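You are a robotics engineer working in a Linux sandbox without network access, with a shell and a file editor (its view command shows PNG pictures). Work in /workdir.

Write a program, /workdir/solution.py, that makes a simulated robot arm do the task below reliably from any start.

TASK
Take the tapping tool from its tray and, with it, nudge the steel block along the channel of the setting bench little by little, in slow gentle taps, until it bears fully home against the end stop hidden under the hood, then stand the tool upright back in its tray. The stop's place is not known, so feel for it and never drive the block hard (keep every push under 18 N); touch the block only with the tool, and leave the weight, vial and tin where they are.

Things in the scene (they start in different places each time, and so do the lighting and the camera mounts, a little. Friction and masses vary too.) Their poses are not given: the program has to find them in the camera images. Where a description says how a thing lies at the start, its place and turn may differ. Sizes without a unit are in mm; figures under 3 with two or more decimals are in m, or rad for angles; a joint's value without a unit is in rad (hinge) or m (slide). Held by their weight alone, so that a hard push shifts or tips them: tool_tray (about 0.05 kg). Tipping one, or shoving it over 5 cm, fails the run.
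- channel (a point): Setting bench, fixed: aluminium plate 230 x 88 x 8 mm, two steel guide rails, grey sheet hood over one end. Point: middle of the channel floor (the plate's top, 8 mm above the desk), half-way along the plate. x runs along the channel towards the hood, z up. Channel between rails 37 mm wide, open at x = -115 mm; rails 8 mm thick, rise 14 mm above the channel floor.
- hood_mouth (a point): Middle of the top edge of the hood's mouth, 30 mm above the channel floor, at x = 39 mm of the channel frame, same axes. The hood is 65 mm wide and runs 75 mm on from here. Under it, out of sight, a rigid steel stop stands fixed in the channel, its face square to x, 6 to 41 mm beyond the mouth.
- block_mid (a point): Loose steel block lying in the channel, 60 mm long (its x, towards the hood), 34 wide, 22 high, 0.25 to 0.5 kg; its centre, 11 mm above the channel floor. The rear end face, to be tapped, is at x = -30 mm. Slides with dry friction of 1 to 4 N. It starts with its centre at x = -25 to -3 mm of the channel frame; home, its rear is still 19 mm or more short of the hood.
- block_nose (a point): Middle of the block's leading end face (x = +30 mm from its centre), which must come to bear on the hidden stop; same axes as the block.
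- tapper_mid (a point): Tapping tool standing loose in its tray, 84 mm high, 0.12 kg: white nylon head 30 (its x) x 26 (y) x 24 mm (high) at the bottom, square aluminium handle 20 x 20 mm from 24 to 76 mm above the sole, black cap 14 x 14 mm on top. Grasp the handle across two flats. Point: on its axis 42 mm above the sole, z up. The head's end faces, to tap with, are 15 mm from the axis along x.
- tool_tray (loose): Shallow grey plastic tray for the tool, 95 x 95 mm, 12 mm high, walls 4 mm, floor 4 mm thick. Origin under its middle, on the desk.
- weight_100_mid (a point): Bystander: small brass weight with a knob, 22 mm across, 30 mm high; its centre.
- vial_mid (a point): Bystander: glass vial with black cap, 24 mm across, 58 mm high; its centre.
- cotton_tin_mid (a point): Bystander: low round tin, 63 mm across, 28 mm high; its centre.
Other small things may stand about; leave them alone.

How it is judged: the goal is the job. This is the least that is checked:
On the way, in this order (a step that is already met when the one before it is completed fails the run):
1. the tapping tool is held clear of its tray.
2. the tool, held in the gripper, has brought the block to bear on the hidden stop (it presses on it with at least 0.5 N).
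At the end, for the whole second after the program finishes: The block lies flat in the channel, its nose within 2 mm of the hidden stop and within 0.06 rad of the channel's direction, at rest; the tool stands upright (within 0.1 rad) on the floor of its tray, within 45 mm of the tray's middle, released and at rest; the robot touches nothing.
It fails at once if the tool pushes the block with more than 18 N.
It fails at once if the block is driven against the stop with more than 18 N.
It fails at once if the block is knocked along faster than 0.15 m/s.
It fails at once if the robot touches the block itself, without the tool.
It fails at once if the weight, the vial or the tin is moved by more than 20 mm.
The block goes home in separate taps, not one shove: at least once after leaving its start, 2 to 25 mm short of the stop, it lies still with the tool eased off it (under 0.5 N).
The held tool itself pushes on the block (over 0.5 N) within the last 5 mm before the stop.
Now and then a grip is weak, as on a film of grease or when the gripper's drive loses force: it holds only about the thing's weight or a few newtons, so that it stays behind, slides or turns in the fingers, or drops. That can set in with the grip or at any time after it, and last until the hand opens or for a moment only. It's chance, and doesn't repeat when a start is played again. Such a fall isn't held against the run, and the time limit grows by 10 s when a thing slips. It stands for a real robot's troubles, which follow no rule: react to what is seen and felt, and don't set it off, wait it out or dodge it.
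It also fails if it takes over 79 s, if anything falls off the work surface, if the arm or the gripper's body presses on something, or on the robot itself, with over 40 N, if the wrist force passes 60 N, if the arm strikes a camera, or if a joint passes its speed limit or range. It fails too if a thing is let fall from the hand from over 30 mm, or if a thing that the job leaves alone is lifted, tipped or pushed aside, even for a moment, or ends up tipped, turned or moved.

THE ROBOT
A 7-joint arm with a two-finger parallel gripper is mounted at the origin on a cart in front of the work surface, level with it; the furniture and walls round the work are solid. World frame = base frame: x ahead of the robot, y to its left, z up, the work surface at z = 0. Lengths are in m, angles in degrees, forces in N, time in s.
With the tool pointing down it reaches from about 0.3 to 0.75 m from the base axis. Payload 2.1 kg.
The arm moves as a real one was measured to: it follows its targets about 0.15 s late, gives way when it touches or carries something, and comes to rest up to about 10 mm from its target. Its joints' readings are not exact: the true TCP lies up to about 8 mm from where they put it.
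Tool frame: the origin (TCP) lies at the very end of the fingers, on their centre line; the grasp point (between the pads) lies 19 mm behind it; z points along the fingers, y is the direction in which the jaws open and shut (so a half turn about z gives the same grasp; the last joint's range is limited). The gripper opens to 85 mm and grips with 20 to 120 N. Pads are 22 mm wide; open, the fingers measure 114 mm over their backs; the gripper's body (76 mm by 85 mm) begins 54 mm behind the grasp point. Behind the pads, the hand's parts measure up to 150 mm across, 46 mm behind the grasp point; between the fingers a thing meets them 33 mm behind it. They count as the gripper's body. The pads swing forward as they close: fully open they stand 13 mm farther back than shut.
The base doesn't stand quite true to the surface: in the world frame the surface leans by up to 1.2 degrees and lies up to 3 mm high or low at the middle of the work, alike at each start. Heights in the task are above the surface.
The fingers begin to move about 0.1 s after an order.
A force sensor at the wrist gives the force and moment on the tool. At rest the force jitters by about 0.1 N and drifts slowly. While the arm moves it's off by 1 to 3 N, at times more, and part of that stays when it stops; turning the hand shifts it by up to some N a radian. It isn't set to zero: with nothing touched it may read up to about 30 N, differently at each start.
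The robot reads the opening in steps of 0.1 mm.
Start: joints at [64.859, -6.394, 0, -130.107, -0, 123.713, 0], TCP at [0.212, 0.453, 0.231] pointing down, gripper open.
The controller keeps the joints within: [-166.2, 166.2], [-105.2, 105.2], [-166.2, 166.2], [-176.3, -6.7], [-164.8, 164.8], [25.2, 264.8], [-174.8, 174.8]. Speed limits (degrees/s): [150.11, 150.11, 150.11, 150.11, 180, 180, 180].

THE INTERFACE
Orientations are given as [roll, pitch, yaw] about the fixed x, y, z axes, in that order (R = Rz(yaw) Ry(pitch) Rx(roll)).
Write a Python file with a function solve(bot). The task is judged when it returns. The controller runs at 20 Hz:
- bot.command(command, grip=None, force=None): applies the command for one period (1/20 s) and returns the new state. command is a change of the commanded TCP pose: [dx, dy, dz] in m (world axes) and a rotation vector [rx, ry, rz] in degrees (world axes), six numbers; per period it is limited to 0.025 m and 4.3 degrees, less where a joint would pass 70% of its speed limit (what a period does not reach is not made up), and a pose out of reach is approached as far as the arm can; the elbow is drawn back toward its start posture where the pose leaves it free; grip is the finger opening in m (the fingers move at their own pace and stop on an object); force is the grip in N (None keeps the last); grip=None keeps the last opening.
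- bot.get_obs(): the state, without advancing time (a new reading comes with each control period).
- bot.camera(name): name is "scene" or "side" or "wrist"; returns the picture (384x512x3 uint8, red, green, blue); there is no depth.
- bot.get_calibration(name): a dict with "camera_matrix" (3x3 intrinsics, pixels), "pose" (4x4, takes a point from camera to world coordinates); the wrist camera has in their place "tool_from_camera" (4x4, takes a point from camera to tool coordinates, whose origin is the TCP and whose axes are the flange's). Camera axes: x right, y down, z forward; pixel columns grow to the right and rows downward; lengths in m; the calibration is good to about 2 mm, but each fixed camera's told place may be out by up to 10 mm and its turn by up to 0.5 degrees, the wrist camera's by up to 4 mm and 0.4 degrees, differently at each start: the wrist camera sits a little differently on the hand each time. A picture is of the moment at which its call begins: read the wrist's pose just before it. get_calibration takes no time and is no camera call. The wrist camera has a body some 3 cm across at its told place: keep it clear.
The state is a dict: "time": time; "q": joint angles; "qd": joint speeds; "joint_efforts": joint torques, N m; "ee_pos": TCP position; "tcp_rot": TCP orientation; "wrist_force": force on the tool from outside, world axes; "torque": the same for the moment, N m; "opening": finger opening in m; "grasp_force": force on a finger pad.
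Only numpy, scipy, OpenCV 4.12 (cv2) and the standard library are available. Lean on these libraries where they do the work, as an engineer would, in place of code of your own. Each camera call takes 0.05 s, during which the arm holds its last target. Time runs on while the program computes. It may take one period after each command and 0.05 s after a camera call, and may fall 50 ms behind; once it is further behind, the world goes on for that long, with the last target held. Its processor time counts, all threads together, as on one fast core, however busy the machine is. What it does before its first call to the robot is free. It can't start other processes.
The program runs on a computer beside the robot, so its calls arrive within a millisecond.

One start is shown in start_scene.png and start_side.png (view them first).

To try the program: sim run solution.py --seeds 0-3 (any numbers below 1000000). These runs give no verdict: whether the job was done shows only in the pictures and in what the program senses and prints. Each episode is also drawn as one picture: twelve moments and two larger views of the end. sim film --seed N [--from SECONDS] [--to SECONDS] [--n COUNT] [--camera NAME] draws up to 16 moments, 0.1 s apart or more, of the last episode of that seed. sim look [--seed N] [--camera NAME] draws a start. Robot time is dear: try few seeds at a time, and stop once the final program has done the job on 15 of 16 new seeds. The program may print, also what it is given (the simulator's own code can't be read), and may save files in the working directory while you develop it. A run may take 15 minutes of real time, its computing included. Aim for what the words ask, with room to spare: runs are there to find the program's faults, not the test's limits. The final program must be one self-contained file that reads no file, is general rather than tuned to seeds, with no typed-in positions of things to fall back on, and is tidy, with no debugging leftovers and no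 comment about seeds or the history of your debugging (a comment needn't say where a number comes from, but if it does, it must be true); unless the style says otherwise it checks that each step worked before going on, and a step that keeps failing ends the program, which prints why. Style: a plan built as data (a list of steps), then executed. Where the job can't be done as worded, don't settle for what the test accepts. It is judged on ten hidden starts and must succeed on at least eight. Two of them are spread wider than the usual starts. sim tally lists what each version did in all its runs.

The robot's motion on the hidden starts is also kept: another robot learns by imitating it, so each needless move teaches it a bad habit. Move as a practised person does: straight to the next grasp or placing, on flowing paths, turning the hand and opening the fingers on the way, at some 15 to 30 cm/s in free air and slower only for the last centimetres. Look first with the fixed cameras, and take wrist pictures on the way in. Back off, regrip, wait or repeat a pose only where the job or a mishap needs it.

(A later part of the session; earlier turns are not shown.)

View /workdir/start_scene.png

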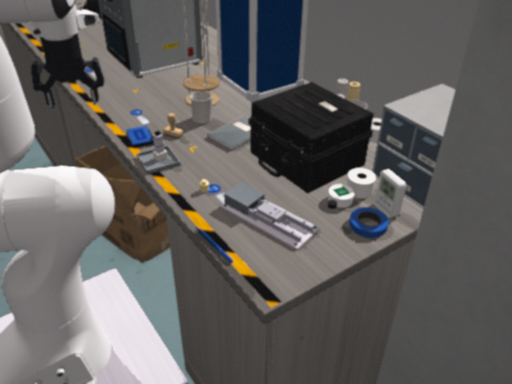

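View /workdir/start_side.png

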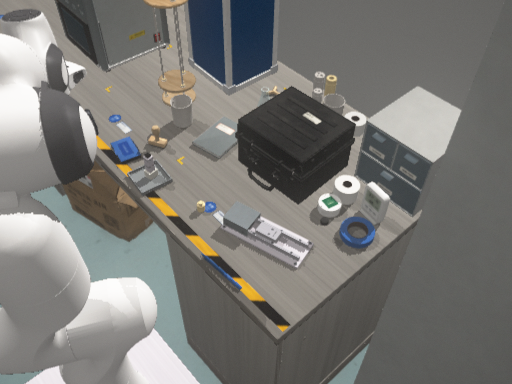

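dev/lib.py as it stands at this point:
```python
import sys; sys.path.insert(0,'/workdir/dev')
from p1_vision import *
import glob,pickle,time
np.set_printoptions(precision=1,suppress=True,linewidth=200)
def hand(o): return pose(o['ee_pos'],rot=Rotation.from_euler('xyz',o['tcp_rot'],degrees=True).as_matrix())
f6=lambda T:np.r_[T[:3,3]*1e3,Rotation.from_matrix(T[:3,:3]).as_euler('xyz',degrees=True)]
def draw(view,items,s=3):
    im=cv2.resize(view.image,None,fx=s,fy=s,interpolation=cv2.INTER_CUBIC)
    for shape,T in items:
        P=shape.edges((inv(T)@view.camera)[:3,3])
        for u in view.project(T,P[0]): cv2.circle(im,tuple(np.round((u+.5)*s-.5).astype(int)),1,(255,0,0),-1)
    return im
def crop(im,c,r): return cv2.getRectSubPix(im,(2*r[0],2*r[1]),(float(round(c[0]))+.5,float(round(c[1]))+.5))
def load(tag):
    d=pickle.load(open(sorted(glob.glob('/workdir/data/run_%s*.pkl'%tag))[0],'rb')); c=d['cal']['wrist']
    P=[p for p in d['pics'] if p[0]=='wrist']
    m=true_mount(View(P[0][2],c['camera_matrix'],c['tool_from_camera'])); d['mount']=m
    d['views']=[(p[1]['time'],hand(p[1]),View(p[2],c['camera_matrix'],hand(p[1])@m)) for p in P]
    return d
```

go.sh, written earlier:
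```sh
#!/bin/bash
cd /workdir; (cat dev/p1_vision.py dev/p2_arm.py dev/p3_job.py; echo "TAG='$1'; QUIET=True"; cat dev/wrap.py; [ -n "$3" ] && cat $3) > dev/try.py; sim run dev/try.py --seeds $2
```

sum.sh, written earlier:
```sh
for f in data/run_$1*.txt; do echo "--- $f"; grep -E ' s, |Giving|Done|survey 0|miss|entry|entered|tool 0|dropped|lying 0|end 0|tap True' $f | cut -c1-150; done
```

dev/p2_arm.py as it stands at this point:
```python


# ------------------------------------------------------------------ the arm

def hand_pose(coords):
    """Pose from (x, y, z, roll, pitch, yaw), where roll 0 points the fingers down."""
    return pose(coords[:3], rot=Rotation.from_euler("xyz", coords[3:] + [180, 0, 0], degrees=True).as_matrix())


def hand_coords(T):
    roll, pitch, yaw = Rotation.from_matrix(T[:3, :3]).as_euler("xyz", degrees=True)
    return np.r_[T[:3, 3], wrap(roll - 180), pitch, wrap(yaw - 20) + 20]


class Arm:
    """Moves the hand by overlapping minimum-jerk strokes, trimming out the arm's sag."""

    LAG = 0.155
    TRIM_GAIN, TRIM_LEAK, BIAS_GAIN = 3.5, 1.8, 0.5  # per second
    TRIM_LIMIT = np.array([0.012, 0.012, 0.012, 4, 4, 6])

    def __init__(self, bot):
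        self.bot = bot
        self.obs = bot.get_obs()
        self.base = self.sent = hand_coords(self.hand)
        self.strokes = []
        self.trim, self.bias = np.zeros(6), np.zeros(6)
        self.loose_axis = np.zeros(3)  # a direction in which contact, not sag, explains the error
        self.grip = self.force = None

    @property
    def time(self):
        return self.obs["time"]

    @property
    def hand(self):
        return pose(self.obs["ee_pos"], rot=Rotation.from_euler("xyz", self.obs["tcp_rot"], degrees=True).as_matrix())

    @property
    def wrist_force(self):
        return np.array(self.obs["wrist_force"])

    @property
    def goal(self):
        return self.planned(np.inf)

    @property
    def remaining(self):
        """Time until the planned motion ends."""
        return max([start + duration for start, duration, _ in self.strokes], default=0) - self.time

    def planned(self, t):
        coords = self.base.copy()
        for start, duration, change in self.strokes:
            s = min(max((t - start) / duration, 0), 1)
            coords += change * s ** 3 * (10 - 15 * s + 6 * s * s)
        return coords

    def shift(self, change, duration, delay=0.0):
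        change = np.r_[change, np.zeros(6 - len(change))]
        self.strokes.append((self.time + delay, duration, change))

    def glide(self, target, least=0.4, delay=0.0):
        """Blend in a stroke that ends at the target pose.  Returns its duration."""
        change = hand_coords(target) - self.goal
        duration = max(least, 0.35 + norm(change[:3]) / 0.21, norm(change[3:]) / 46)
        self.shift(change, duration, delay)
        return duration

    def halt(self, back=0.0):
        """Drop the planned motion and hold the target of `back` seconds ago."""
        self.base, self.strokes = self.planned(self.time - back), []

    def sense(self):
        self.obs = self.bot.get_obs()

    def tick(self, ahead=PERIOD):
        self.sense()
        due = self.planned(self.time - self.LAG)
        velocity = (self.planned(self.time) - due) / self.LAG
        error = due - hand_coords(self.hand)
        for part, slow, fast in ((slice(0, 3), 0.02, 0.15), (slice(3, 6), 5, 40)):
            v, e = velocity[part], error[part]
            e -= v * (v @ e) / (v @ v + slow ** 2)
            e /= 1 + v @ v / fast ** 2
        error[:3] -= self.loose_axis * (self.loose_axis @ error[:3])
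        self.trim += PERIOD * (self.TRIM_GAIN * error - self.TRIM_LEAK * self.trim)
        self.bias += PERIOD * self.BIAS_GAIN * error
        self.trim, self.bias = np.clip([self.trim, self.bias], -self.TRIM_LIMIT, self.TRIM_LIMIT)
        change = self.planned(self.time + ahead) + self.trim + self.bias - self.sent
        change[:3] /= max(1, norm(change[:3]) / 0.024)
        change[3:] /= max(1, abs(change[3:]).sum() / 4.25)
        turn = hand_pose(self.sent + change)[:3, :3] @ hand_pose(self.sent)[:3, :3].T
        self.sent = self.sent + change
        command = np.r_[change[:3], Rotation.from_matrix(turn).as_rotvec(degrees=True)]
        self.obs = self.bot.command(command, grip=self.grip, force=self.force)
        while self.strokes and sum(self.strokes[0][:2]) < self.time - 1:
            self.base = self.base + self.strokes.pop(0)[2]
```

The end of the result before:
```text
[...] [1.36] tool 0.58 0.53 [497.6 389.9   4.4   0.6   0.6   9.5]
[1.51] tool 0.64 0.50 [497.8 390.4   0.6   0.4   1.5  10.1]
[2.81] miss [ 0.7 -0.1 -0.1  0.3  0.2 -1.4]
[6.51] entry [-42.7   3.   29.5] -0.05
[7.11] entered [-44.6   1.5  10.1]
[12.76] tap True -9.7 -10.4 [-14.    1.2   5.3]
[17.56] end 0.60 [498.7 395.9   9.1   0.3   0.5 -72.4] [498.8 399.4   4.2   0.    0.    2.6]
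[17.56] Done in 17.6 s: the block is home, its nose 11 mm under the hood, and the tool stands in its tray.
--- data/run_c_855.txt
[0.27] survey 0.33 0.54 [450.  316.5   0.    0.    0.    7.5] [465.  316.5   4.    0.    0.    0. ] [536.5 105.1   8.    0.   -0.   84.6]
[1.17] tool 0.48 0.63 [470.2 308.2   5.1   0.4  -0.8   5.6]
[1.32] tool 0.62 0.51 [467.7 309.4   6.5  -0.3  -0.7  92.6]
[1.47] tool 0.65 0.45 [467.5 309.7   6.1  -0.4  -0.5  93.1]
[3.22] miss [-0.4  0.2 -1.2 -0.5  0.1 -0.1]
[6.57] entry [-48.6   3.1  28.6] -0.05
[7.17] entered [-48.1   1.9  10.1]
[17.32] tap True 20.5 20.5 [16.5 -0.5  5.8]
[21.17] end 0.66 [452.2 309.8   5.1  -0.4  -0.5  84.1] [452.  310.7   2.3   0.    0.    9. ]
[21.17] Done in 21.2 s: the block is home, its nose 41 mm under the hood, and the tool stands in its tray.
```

```bash
cd /workdir; cat > dev/t9.py <<'E'
from lib import *
np.set_printoptions(precision=2)
for f in sorted(glob.glob('data/run_c_*.pkl')):
    d=pickle.load(open(f,'rb')); L=d['log']; t=np.array([l[2]['time'] for l in L]); P=np.array([l[2]['ee_pos'] for l in L])
    c=np.cumsum([l[0][:3] for l in L],0)+d['pics'][0][1]['ee_pos']
    I=lambda s:np.stack([np.interp(t-s,t,c[:,k]) for k in range(3)],1)
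    e=P-I(.155); v=(I(.05)-I(.25))/.2
    r=P*[1,1,0]; r/=norm(r,axis=1)[:,None]; tg=np.cross([0,0,1],r); B=np.stack([r,tg,0*r+[0,0,1]],1)
    e=np.einsum('nij,nj->ni',B,e)*1e3; v=np.einsum('nij,nj->ni',B,v)
    k=norm(v,axis=1)<.16
    X=np.c_[v/np.sqrt((v**2).sum(1)+.02**2)[:,None],np.ones(len(v))]
    W=np.linalg.lstsq(X[k],e[k],rcond=None)[0]; print(f,W.T.round(1).tolist(),e[k].std(0),(e-X@W)[k].std(0))
    if '113' in f:
        for i in np.flatnonzero((t>5)&(t<7.3)): print('%.2f'%t[i],(v[i]*1e3).round(),e[i],L[i][2]['qd'].round(1),L[i][2]['tcp_rot'])
E
python3 dev/t9.py
```

```text
data/run_c_035.pkl [[-6.6, 0.2, 5.3, -2.5], [-1.9, 0.5, -0.0, -0.1], [0.5, 0.5, -3.2, -0.8]] [3.97 2.54 2.68] [2.34 2.52 2.05]
data/run_c_113.pkl [[-5.4, -0.3, 5.6, -1.3], [-4.4, 0.3, -0.7, -0.4], [1.2, -1.1, -3.1, -3.2]] [4.06 2.98 2.96] [2.57 2.89 2.38]
5.05 [ -65. -263.    0.] [  2.36 -11.53  -4.72] [-13.2 -11.9 -16.  -19.9   3.5   7.5  30.1] [-179.46    2.69   69.67]
5.10 [ -59. -263.   -0.] [ 3.32 -5.99 -4.74] [-12.8 -10.1 -12.1 -16.7   4.4   7.1  25.9] [-179.54    2.67   66.93]
5.15 [ -51. -258.   -1.] [ 2.47 -7.72 -4.78] [-12.   -8.9 -12.8 -15.3   4.9   7.1  35. ] [-179.62    2.59   63.99]
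5.25 [ -29. -221.   -1.] [  1.22 -11.2   -5.  ] [-12.2  -6.7 -13.1 -11.9   3.3   6.   34. ] [-179.85    2.45   57.21]
5.30 [ -19. -204.   -0.] [ 1.28 -6.69 -4.97] [-10.4  -5.3  -9.2  -8.8   4.2   4.6  31.2] [-179.95    2.37   54.5 ]
5.35 [  -8. -175.    1.] [ 0.57 -8.28 -4.78] [-8.3 -4.  -8.5 -6.3  4.9  3.9 43. ] [179.99   2.24  51.58]
5.45 [   5. -122.   -0.] [-0.09 -9.1  -4.34] [-4.8 -1.4 -6.9 -2.1  2.7  2.4 46.3] [179.79   1.96  44.87]
5.50 [   8. -108.   -2.] [-0.54 -5.86 -4.22] [-3.1 -0.5 -4.7 -1.   3.3  1.8 42.5] [179.7    1.86  42.25]
5.60 [  4. -80. -26.] [-0.83 -5.2  -3.9 ] [-2.3  0.  -5.  -2.9  2.6  3.9 45.9] [179.58   1.6   36.28]
5.65 [  2. -75. -35.] [-1.26 -2.27 -2.45] [-2.3 -0.  -3.7 -3.8  3.6  4.6 41.3] [179.52   1.51  33.83]
5.75 [  3. -41. -69.] [-2.82 -2.34 -1.28] [-2.6  0.4 -2.7 -8.8  5.  10.9 44. ] [179.56   1.19  28.06]
5.80 [  4. -31. -76.] [-4.3  -1.78  1.85] [-2.3  1.4 -1.1 -8.3  5.5 11.6 37.5] [179.58   1.07  25.75]
5.90 [  7.  -3. -84.] [-6.28 -2.22  1.77] [-0.2  7.3  0.1 -6.7  6.7 15.5 22.6] [179.71   0.71  21.75]
5.95 [  8.  -0. -81.] [-7.35 -2.47  3.71] [-0.   8.8  0.4 -3.9  5.5 13.4 17.3] [179.71   0.63  20.56]
6.00 [ 11.   3. -80.] [-7.69 -2.66  2.57] [ 0.  10.4  0.8 -1.5  5.5 12.6 15.3] [179.7    0.55  19.55]
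6.05 [ 12.   3. -58.] [-7.61 -2.63  1.17] [-0.7 10.6  2.1 -0.1  4.4 11.8 13.4] [179.67   0.49  18.69]
6.10 [ 15.   3. -52.] [-7.78 -2.41  0.34] [-2.1  9.4  3.6 -0.1  3.4 10.4 10.8] [179.64   0.41  18.  ]
6.15 [ 16.   3. -42.] [-8.19 -2.17 -0.55] [-3.6  7.4  4.8  0.1  2.   8.2  7.7] [179.62   0.35  17.49]
6.20 [ 16.   2. -28.] [-8.57 -1.93 -1.28] [-4.9  5.5  5.5  1.3  1.   4.9  4.6] [179.63   0.31  17.17]
6.25 [ 14.   1. -16.] [-8.73 -1.87 -1.65] [-6.2  3.4  6.   2.5  0.3  1.8  1.7] [179.67   0.28  16.99]
6.30 [12. -1. -7.] [-8.54 -1.99 -1.56] [-7.1  1.6  6.2  3.3 -0.   0.2  0. ] [179.73   0.25  16.92]
6.35 [ 9. -2. -1.] [-7.92 -2.1  -1.09] [-7.5  0.1  6.4  3.1 -0.   0.   0. ] [179.82   0.15  16.86]
6.40 [ 7. -3.  2.] [-7.05 -2.22 -0.39] [-7.8  0.   6.3  3.   0.   0.   0.1] [179.92   0.02  16.79]
6.45 [ 3. -3. -1.] [-6.25 -2.26  0.01] [-7.5  0.1  6.4  2.  -0.1  0.   0. ] [-179.98   -0.09   16.72]
6.50 [-1. -2. -9.] [-5.7  -2.21  0.27] [-7.  -0.1  6.5  0.8 -0.1  0.   0. ] [-179.88   -0.15   16.67]
6.55 [ -5.  -1. -21.] [-5.62 -1.97  0.51] [-6.5  0.6  6.6  0.  -0.   0.2  0.1] [-179.78   -0.13   16.63]
6.60 [ -9.  -0. -35.] [-5.62 -1.54  1.04] [-6.1  2.   6.7  0.   0.   0.2  0. ] [-179.68   -0.05   16.63]
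6.65 [-11.  -0. -48.] [-5.78 -1.06  1.64] [-5.7  3.7  6.5 -0.  -0.   0.1  0.1] [-179.6     0.1    16.64]
6.70 [-11.  -0. -57.] [-6.24 -0.56  2.  ] [-5.3  5.3  6.3  0.   0.  -0.1 -0.6] [-179.53    0.34   16.69]
6.75 [-10.  -1. -59.] [-6.94 -0.04  2.09] [-5.   6.6  5.9  0.   0.1  1.8 -1.2] [-179.48    0.62   16.77]
6.80 [ -7.  -3. -56.] [-7.42  0.33  1.83] [-4.6  7.4  5.5 -0.   0.1  4.6 -1.6] [-179.46    0.82   16.86]
6.85 [ -3.  -4. -47.] [-7.54  0.6   1.34] [-4.5  7.3  5.  -0.  -0.1  6.4 -1.6] [-179.46    0.92   16.96]
6.90 [  1.  -5. -35.] [-7.54  0.78  0.59] [-4.2  6.3  4.4  0.1  0.   6.8 -1.5] [-179.47    0.95   17.04]
6.95 [  4.  -6. -22.] [-7.4   0.96 -0.24] [-4.   4.6  4.   0.   0.   6.4 -1.3] [-179.48    0.89   17.1 ]
7.00 [  7.  -4. -12.] [-7.22  1.2  -0.9 ] [-3.8  2.6  3.5  0.   0.   5.2 -1.1] [-179.48    0.78   17.15]
7.05 [ 7.  3. -5.] [-6.99  1.59 -1.23] [-3.4  0.8  3.5  0.  -0.3  3.7 -0.2] [-179.46    0.65   17.17]
7.10 [ 6. 10. -1.] [-6.75  1.64 -1.09] [-2.6 -0.1  3.7  0.2 -1.3  2.9 -0. ] [-179.44    0.52   17.21]
7.15 [ 4. 18.  1.] [-6.35  1.49 -0.91] [-1.8 -0.1  3.7  0.2 -1.9  2.4 -0. ] [-179.44    0.39   17.34]
7.20 [ 2. 22.  3.] [-6.07  1.45 -1.01] [-1.  -0.1  3.6 -0.  -2.2  1.6  0.1] [-179.45    0.31   17.52]
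7.25 [-1. 23.  4.] [-5.9   1.68 -1.27] [-0.6  0.1  3.5  0.  -2.4  0.8  0.1] [-179.46    0.27   17.73]
data/run_c_130.pkl [[-5.7, -0.3, 4.6, -2.9], [-4.0, 0.2, -0.5, 0.0], [1.7, -0.5, -2.7, -1.8]] [3.13 2.48 2.8 ] [2.02 2.41 2.5 ]
data/run_c_709.pkl [[-3.5, -0.2, 5.7, -1.9], [-2.2, 0.8, -0.5, -0.2], [0.4, 0.6, -2.5, -0.9]] [3.89 2.82 2.28] [2.38 2.79 1.88]
data/run_c_813.pkl [[-5.0, -1.0, 6.2, -1.5], [-1.3, 0.6, 0.1, -0.4], [0.3, -0.8, -3.6, -3.0]] [4.72 2.73 3.16] [2.88 2.68 2.42]
data/run_c_855.pkl [[-5.7, 0.9, 5.4, -2.7], [-5.2, 1.1, -0.0, -0.3], [-0.9, 0.3, -3.1, -0.5]] [3.63 2.87 2.23] [2.35 2.76 1.73]
```

```bash
cd /workdir; python3 - <<'E'
s=open('dev/p2_arm.py').read()
s=s.replace('''        change = self.planned(self.time + ahead) + self.trim + self.bias - self.sent
''','''        change = self.planned(self.time + ahead) + self.trim + self.bias - self.sent
        change[:3] += self.drag(due[:3], (self.planned(self.time + 0.1) - self.planned(self.time - 0.1))[:3] / 0.2)
''')
s=s.replace('''    def tick(self''','''    @staticmethod
    def drag(point, velocity):
        """Offset against joint friction, which draws the hand towards the base as it sinks or reaches out."""
        outward = point * [1, 1, 0] / norm(point[:2])
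        heading = velocity / np.hypot(norm(velocity), 0.025)
        return 4 * MM * (heading @ outward - heading[2]) * outward

    def tick(self''')
open('dev/p2_arm.py','w').write(s)
E
cat > dev/inj_drop.py <<'E'

_tick=Arm.tick; _lift=Job.lift; ST={}
def lift(self):
    ST['n']=ST.get('n',0)+1
    k=int(abs(self.free_force[0])*1e3)
    if ST['n']==1+(k//7)%2 and 't' not in ST: ST['t']=self.arm.time+0.8+(k%7)*0.22
    _lift(self)
WORK[0]=WORK[0]._replace(action=lift); WORK[3]=WORK[3]._replace(action=lift); PLAN[4]=WORK[0]; PLAN[7]=WORK[3]
def tick(self,ahead=PERIOD):
    g=self.grip
    if 't' in ST and 0<self.time-ST['t']<0.3: self.grip=0.024
    _tick(self,ahead); self.grip=g
Arm.tick=tick
E
dev/go.sh d 10-13 dev/inj_drop.py | grep -v drawn; bash dev/sum.sh d
```

```text
seed 10: ran (53.96 s, 24.96 s of it while the program computed)
  peaks (forces smoothed over 0.04 s; joint_speed as a share of its limit): {'wrist_N': 8.66, 'joint_speed': 0.46}
  printed:
    /workdir/data/run_d_417 [52.61] Giving up: the step 'search for the tool' keeps failing.
seed 11: ran (29.67 s, 0.47 s of it while the program computed)
  peaks (forces smoothed over 0.04 s; joint_speed as a share of its limit): {'wrist_N': 8.99, 'joint_speed': 0.37}
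  printed:
    /workdir/data/run_d_698 [28.31] Done in 28.3 s: the block is home, its nose 39 mm under the hood, and the tool stands in its tray.
seed 12: ran (49.86 s, 25.01 s of it while the program computed)
  peaks (forces smoothed over 0.04 s; joint_speed as a share of its limit): {'wrist_N': 8.95, 'joint_speed': 0.46}
  printed:
    /workdir/data/run_d_906 [48.56] Giving up: the step 'search for the tool' keeps failing.
seed 13: ran (40.3 s, 23.05 s of it while the program computed)
  peaks (forces smoothed over 0.04 s; joint_speed as a share of its limit): {'wrist_N': 4.49, 'joint_speed': 0.46}
  printed:
    /workdir/data/run_d_770 [39.00] Giving up: the step 'search for the tool' keeps failing.
4 run
--- data/run_d_417.txt
[0.27] survey 0.24 0.56 [415.5 438.    0.    0.    0.   15. ] [408. 444.   4.   0.   0.   0.] [496.9  61.9   8.    0.   -0.   75.4]
[1.02] tool 0.60 0.50 [412.1 428.3   4.7   0.6  -0.2  32.4]
[1.17] tool 0.60 0.50 [411.6 429.    3.4   0.5  -0.3  32.7]
[1.32] tool 0.61 0.47 [410.7 429.1   3.3   0.3  -0.4  32.3]
[2.97] miss [ 0.4  0.1 -1.5  0.1  0.1 -1.5]
[7.22] entry [-55.    2.8  38. ] -0.15
[7.82] entered [-54.    0.8  11. ]
[16.22] tap True 3.6 3.1 [-1.  -0.7  6.8]
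[18.07] 18.1 s, carry it to the tray: the tool has left the fingers
[23.07] dropped 0.38 [378.7 251.5  19.    2.2  -1.4  88.3] 3
[27.72] dropped 0.36 [375.2 158.8   8.7  -8.1  73.5 -95.1] 74
[27.72] 27.7 s, search for the tool: the tool is nowhere to be seen
[31.36] dropped 0.35 [379.1 319.9  26.   33.4  83.7 -56.5] 85
[35.58] dropped 0.36 [381.2 244.5  20.5  -2.   -0.3  -1.9] 2
[35.58] 35.6 s, search for the tool: the tool is nowhere to be seen
[39.32] dropped 0.36 [378.4 249.3  18.8   1.9  -1.1  88.8] 2
[43.53] dropped 0.39 [ 379.1   54.3   39.2   97.7   -5.7 -179.6] 98
[43.53] 43.5 s, search for the tool: the tool is nowhere to be seen
[47.42] dropped 0.38 [ 381.1   53.9   38.8 -125.4   76.7  -34.2] 98
[52.61] dropped 0.41 [378.3 246.   18.6   1.8  -0.3  87.6] 2
[52.61] 52.6 s, search for the tool: the tool is nowhere to be seen
[52.61] Giving up: the step 'search for the tool' keeps failing.
--- data/run_d_698.txt
[0.26] survey 0.26 0.51 [471. 453.   0.   0.   0.  15.] [471.  457.5   4.    0.    0.    0. ] [497.2 171.1   8.    0.    0.   78.4]
[1.11] tool 0.15 0.18 [447.7 448.8   2.8  -0.3  -0.3   4.4]
[1.26] tool 0.23 0.21 [473.6 456.4   3.6  -0.2  -0.2  -5.3]
[1.41] tool 0.15 0.15 [455.5 444.4   6.   -1.2   1.3  78.4]
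[1.56] tool 0.46 0.38 [487.9 463.7   3.1   0.8  -1.   -5.9]
[1.71] tool 0.47 0.39 [486.1 463.4   4.4   0.4  -0.6  -5.5]
[1.86] tool 0.54 0.42 [485.2 463.7   3.5   0.4  -1.1  -6.7]
[3.16] miss [-0.   0.1 -0.2 -0.  -0.1  0. ]
[4.76] 4.8 s, carry it into the channel: the grip has gone slack
[5.11] 5.1 s, find a footing: the tool has left the fingers
[6.31] dropped 0.77 [473.7 452.5   6.5   0.6  -0.2  -9.1] 1
[6.66] tool 0.77 0.53 [473.8 452.9   5.9   0.4  -0.2  -9.3]
[6.81] tool 0.72 0.52 [473.6 453.3   5.1   0.4  -0.1  -9.3]
[6.96] tool 0.67 0.49 [473.9 452.7   5.7   0.2  -0.2  -9.2]
[8.26] miss [-0.4  0.4 -1.4 -0.1 -0.3  0. ]
[8.91] 8.9 s, lift the tool: the grip has gone slack
[10.06] miss [-0.2  0.4  2.7 -0.1 -0.2 -0. ]
[13.51] entry [-58.2   2.7  53.1] -0.3
[14.11] entered [-56.2   0.   10.8]
[24.41] tap True 17.6 17.6 [15.6  2.8  4.1]
[28.31] end 0.63 [ 486.9  459.4    8.3    0.2    1.1 -102.5] [485.6 458.7   5.5   0.    0.   16. ]
[28.31] Done in 28.3 s: the block is home, its nose 39 mm under the hood, and the tool stands in its tray.
--- data/run_d_770.txt
[0.28] survey 0.33 0.51 [438.  439.5   0.    0.    0.   15. ] [438.  442.5   4.    0.    0.    0. ] [458.7  27.3   8.    0.    0.   96.2]
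[1.08] tool 0.54 0.58 [448.9 443.1   5.2   0.5  -0.6   3.4]
[1.23] tool 0.48 0.39 [445.9 443.8   7.9  -0.7  -0.9  95.7]
[1.38] tool 0.62 0.50 [445.4 443.7   7.7  -0.2  -0.4  93.6]
[3.13] miss [ 1.9  1.3 -1.5 -0.6  0.2  1. ]
[6.38] 6.4 s, carry it into the channel: the tool has left the fingers
[9.78] dropped 0.34 [ 374.9 -103.2   14.9   11.5   82.9  101.1] 83
[13.93] dropped 0.41 [ 383.7 -115.    45.2   51.8   79.   141.1] 83
[13.93] 13.9 s, search for the tool: the tool is nowhere to be seen
[17.57] dropped 0.39 [ 379.6 -113.    22.4  -29.5   88.1   60.3] 88
[21.89] dropped 0.32 [375.7  51.3  22.    3.5  67.  -83.6] 67
[21.89] 21.9 s, search for the tool: the tool is nowhere to be seen
[25.77] dropped 0.32 [374.9  52.9  23.6  -7.2  65.  -94.5] 65
[29.94] dropped 0.39 [ 381.6 -110.3   40.7   74.2   72.3  163.6] 85
[29.94] 29.9 s, search for the tool: the tool is nowhere to be seen
[33.61] dropped 0.40 [ 384.2 -113.5   44.7   53.7   78.3  142.9] 83
[39.00] dropped 0.33 [ 375.7 -100.9   18.   -12.1   73.1   75.4] 74
[39.00] 39.0 s, search for the tool: the tool is nowhere to be seen
[39.00] Giving up: the step 'search for the tool' keeps failing.
--- data/run_d_906.txt
[0.26] survey 0.24 0.55 [415.5 301.5   0.    0.    0.    0. ] [418.5 312.    4.    0.    0.    0. ] [455.8  66.7   8.    0.    0.   77. ]
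[1.11] tool 0.54 0.64 [430.8 318.8   3.8   2.2  -2.4  74.6]
[1.26] tool 0.58 0.42 [431.2 317.6   4.9  -1.2  -0.3 165. ]
[1.41] tool 0.60 0.45 [430.5 318.    5.   -1.   -0.2 164.6]
[2.71] miss [-0.3  1.1 -0.7 -0.  -0.3  0.2]
[6.01] entry [-44.4   2.7  52.9] -0.3
[6.61] entered [-43.9   0.8  10. ]
[12.26] tap True -2.1 -2.1 [-7.4 -0.3  4.9]
[13.91] 13.9 s, carry it to the tray: the tool has left the fingers
[17.44] dropped 0.35 [374.  149.    6.5 148.6  86.9  61. ] 93
[21.74] dropped 0.39 [376.4  22.8  32.2 176.6  77.6 -94.4] 102
[21.74] 21.7 s, search for the tool: the tool is nowhere to be seen
[25.23] dropped 0.41 [ 377.6   18.3   15.9  150.6   87.5 -119.1] 92
[29.75] dropped 0.36 [373.8 148.8   8.1 154.2  85.7  66.6] 94
[29.75] 29.8 s, search for the tool: the tool is nowhere to be seen
[33.53] dropped 0.34 [373.6 148.5  14.7 170.8  78.5  83.4] 101
[38.52] dropped 0.40 [374.4 150.4   7.7  -5.   75.3 -91.9] 75
[38.52] 38.5 s, search for the tool: the tool is nowhere to be seen
[42.87] dropped 0.41 [377.3  21.6  31.  175.6  77.  -94.6] 103
[48.56] dropped 0.36 [373.8 149.2   8.6 150.   86.1  62.4] 93
[48.56] 48.6 s, search for the tool: the tool is nowhere to be seen
[48.56] Giving up: the step 'search for the tool' keeps failing.
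```

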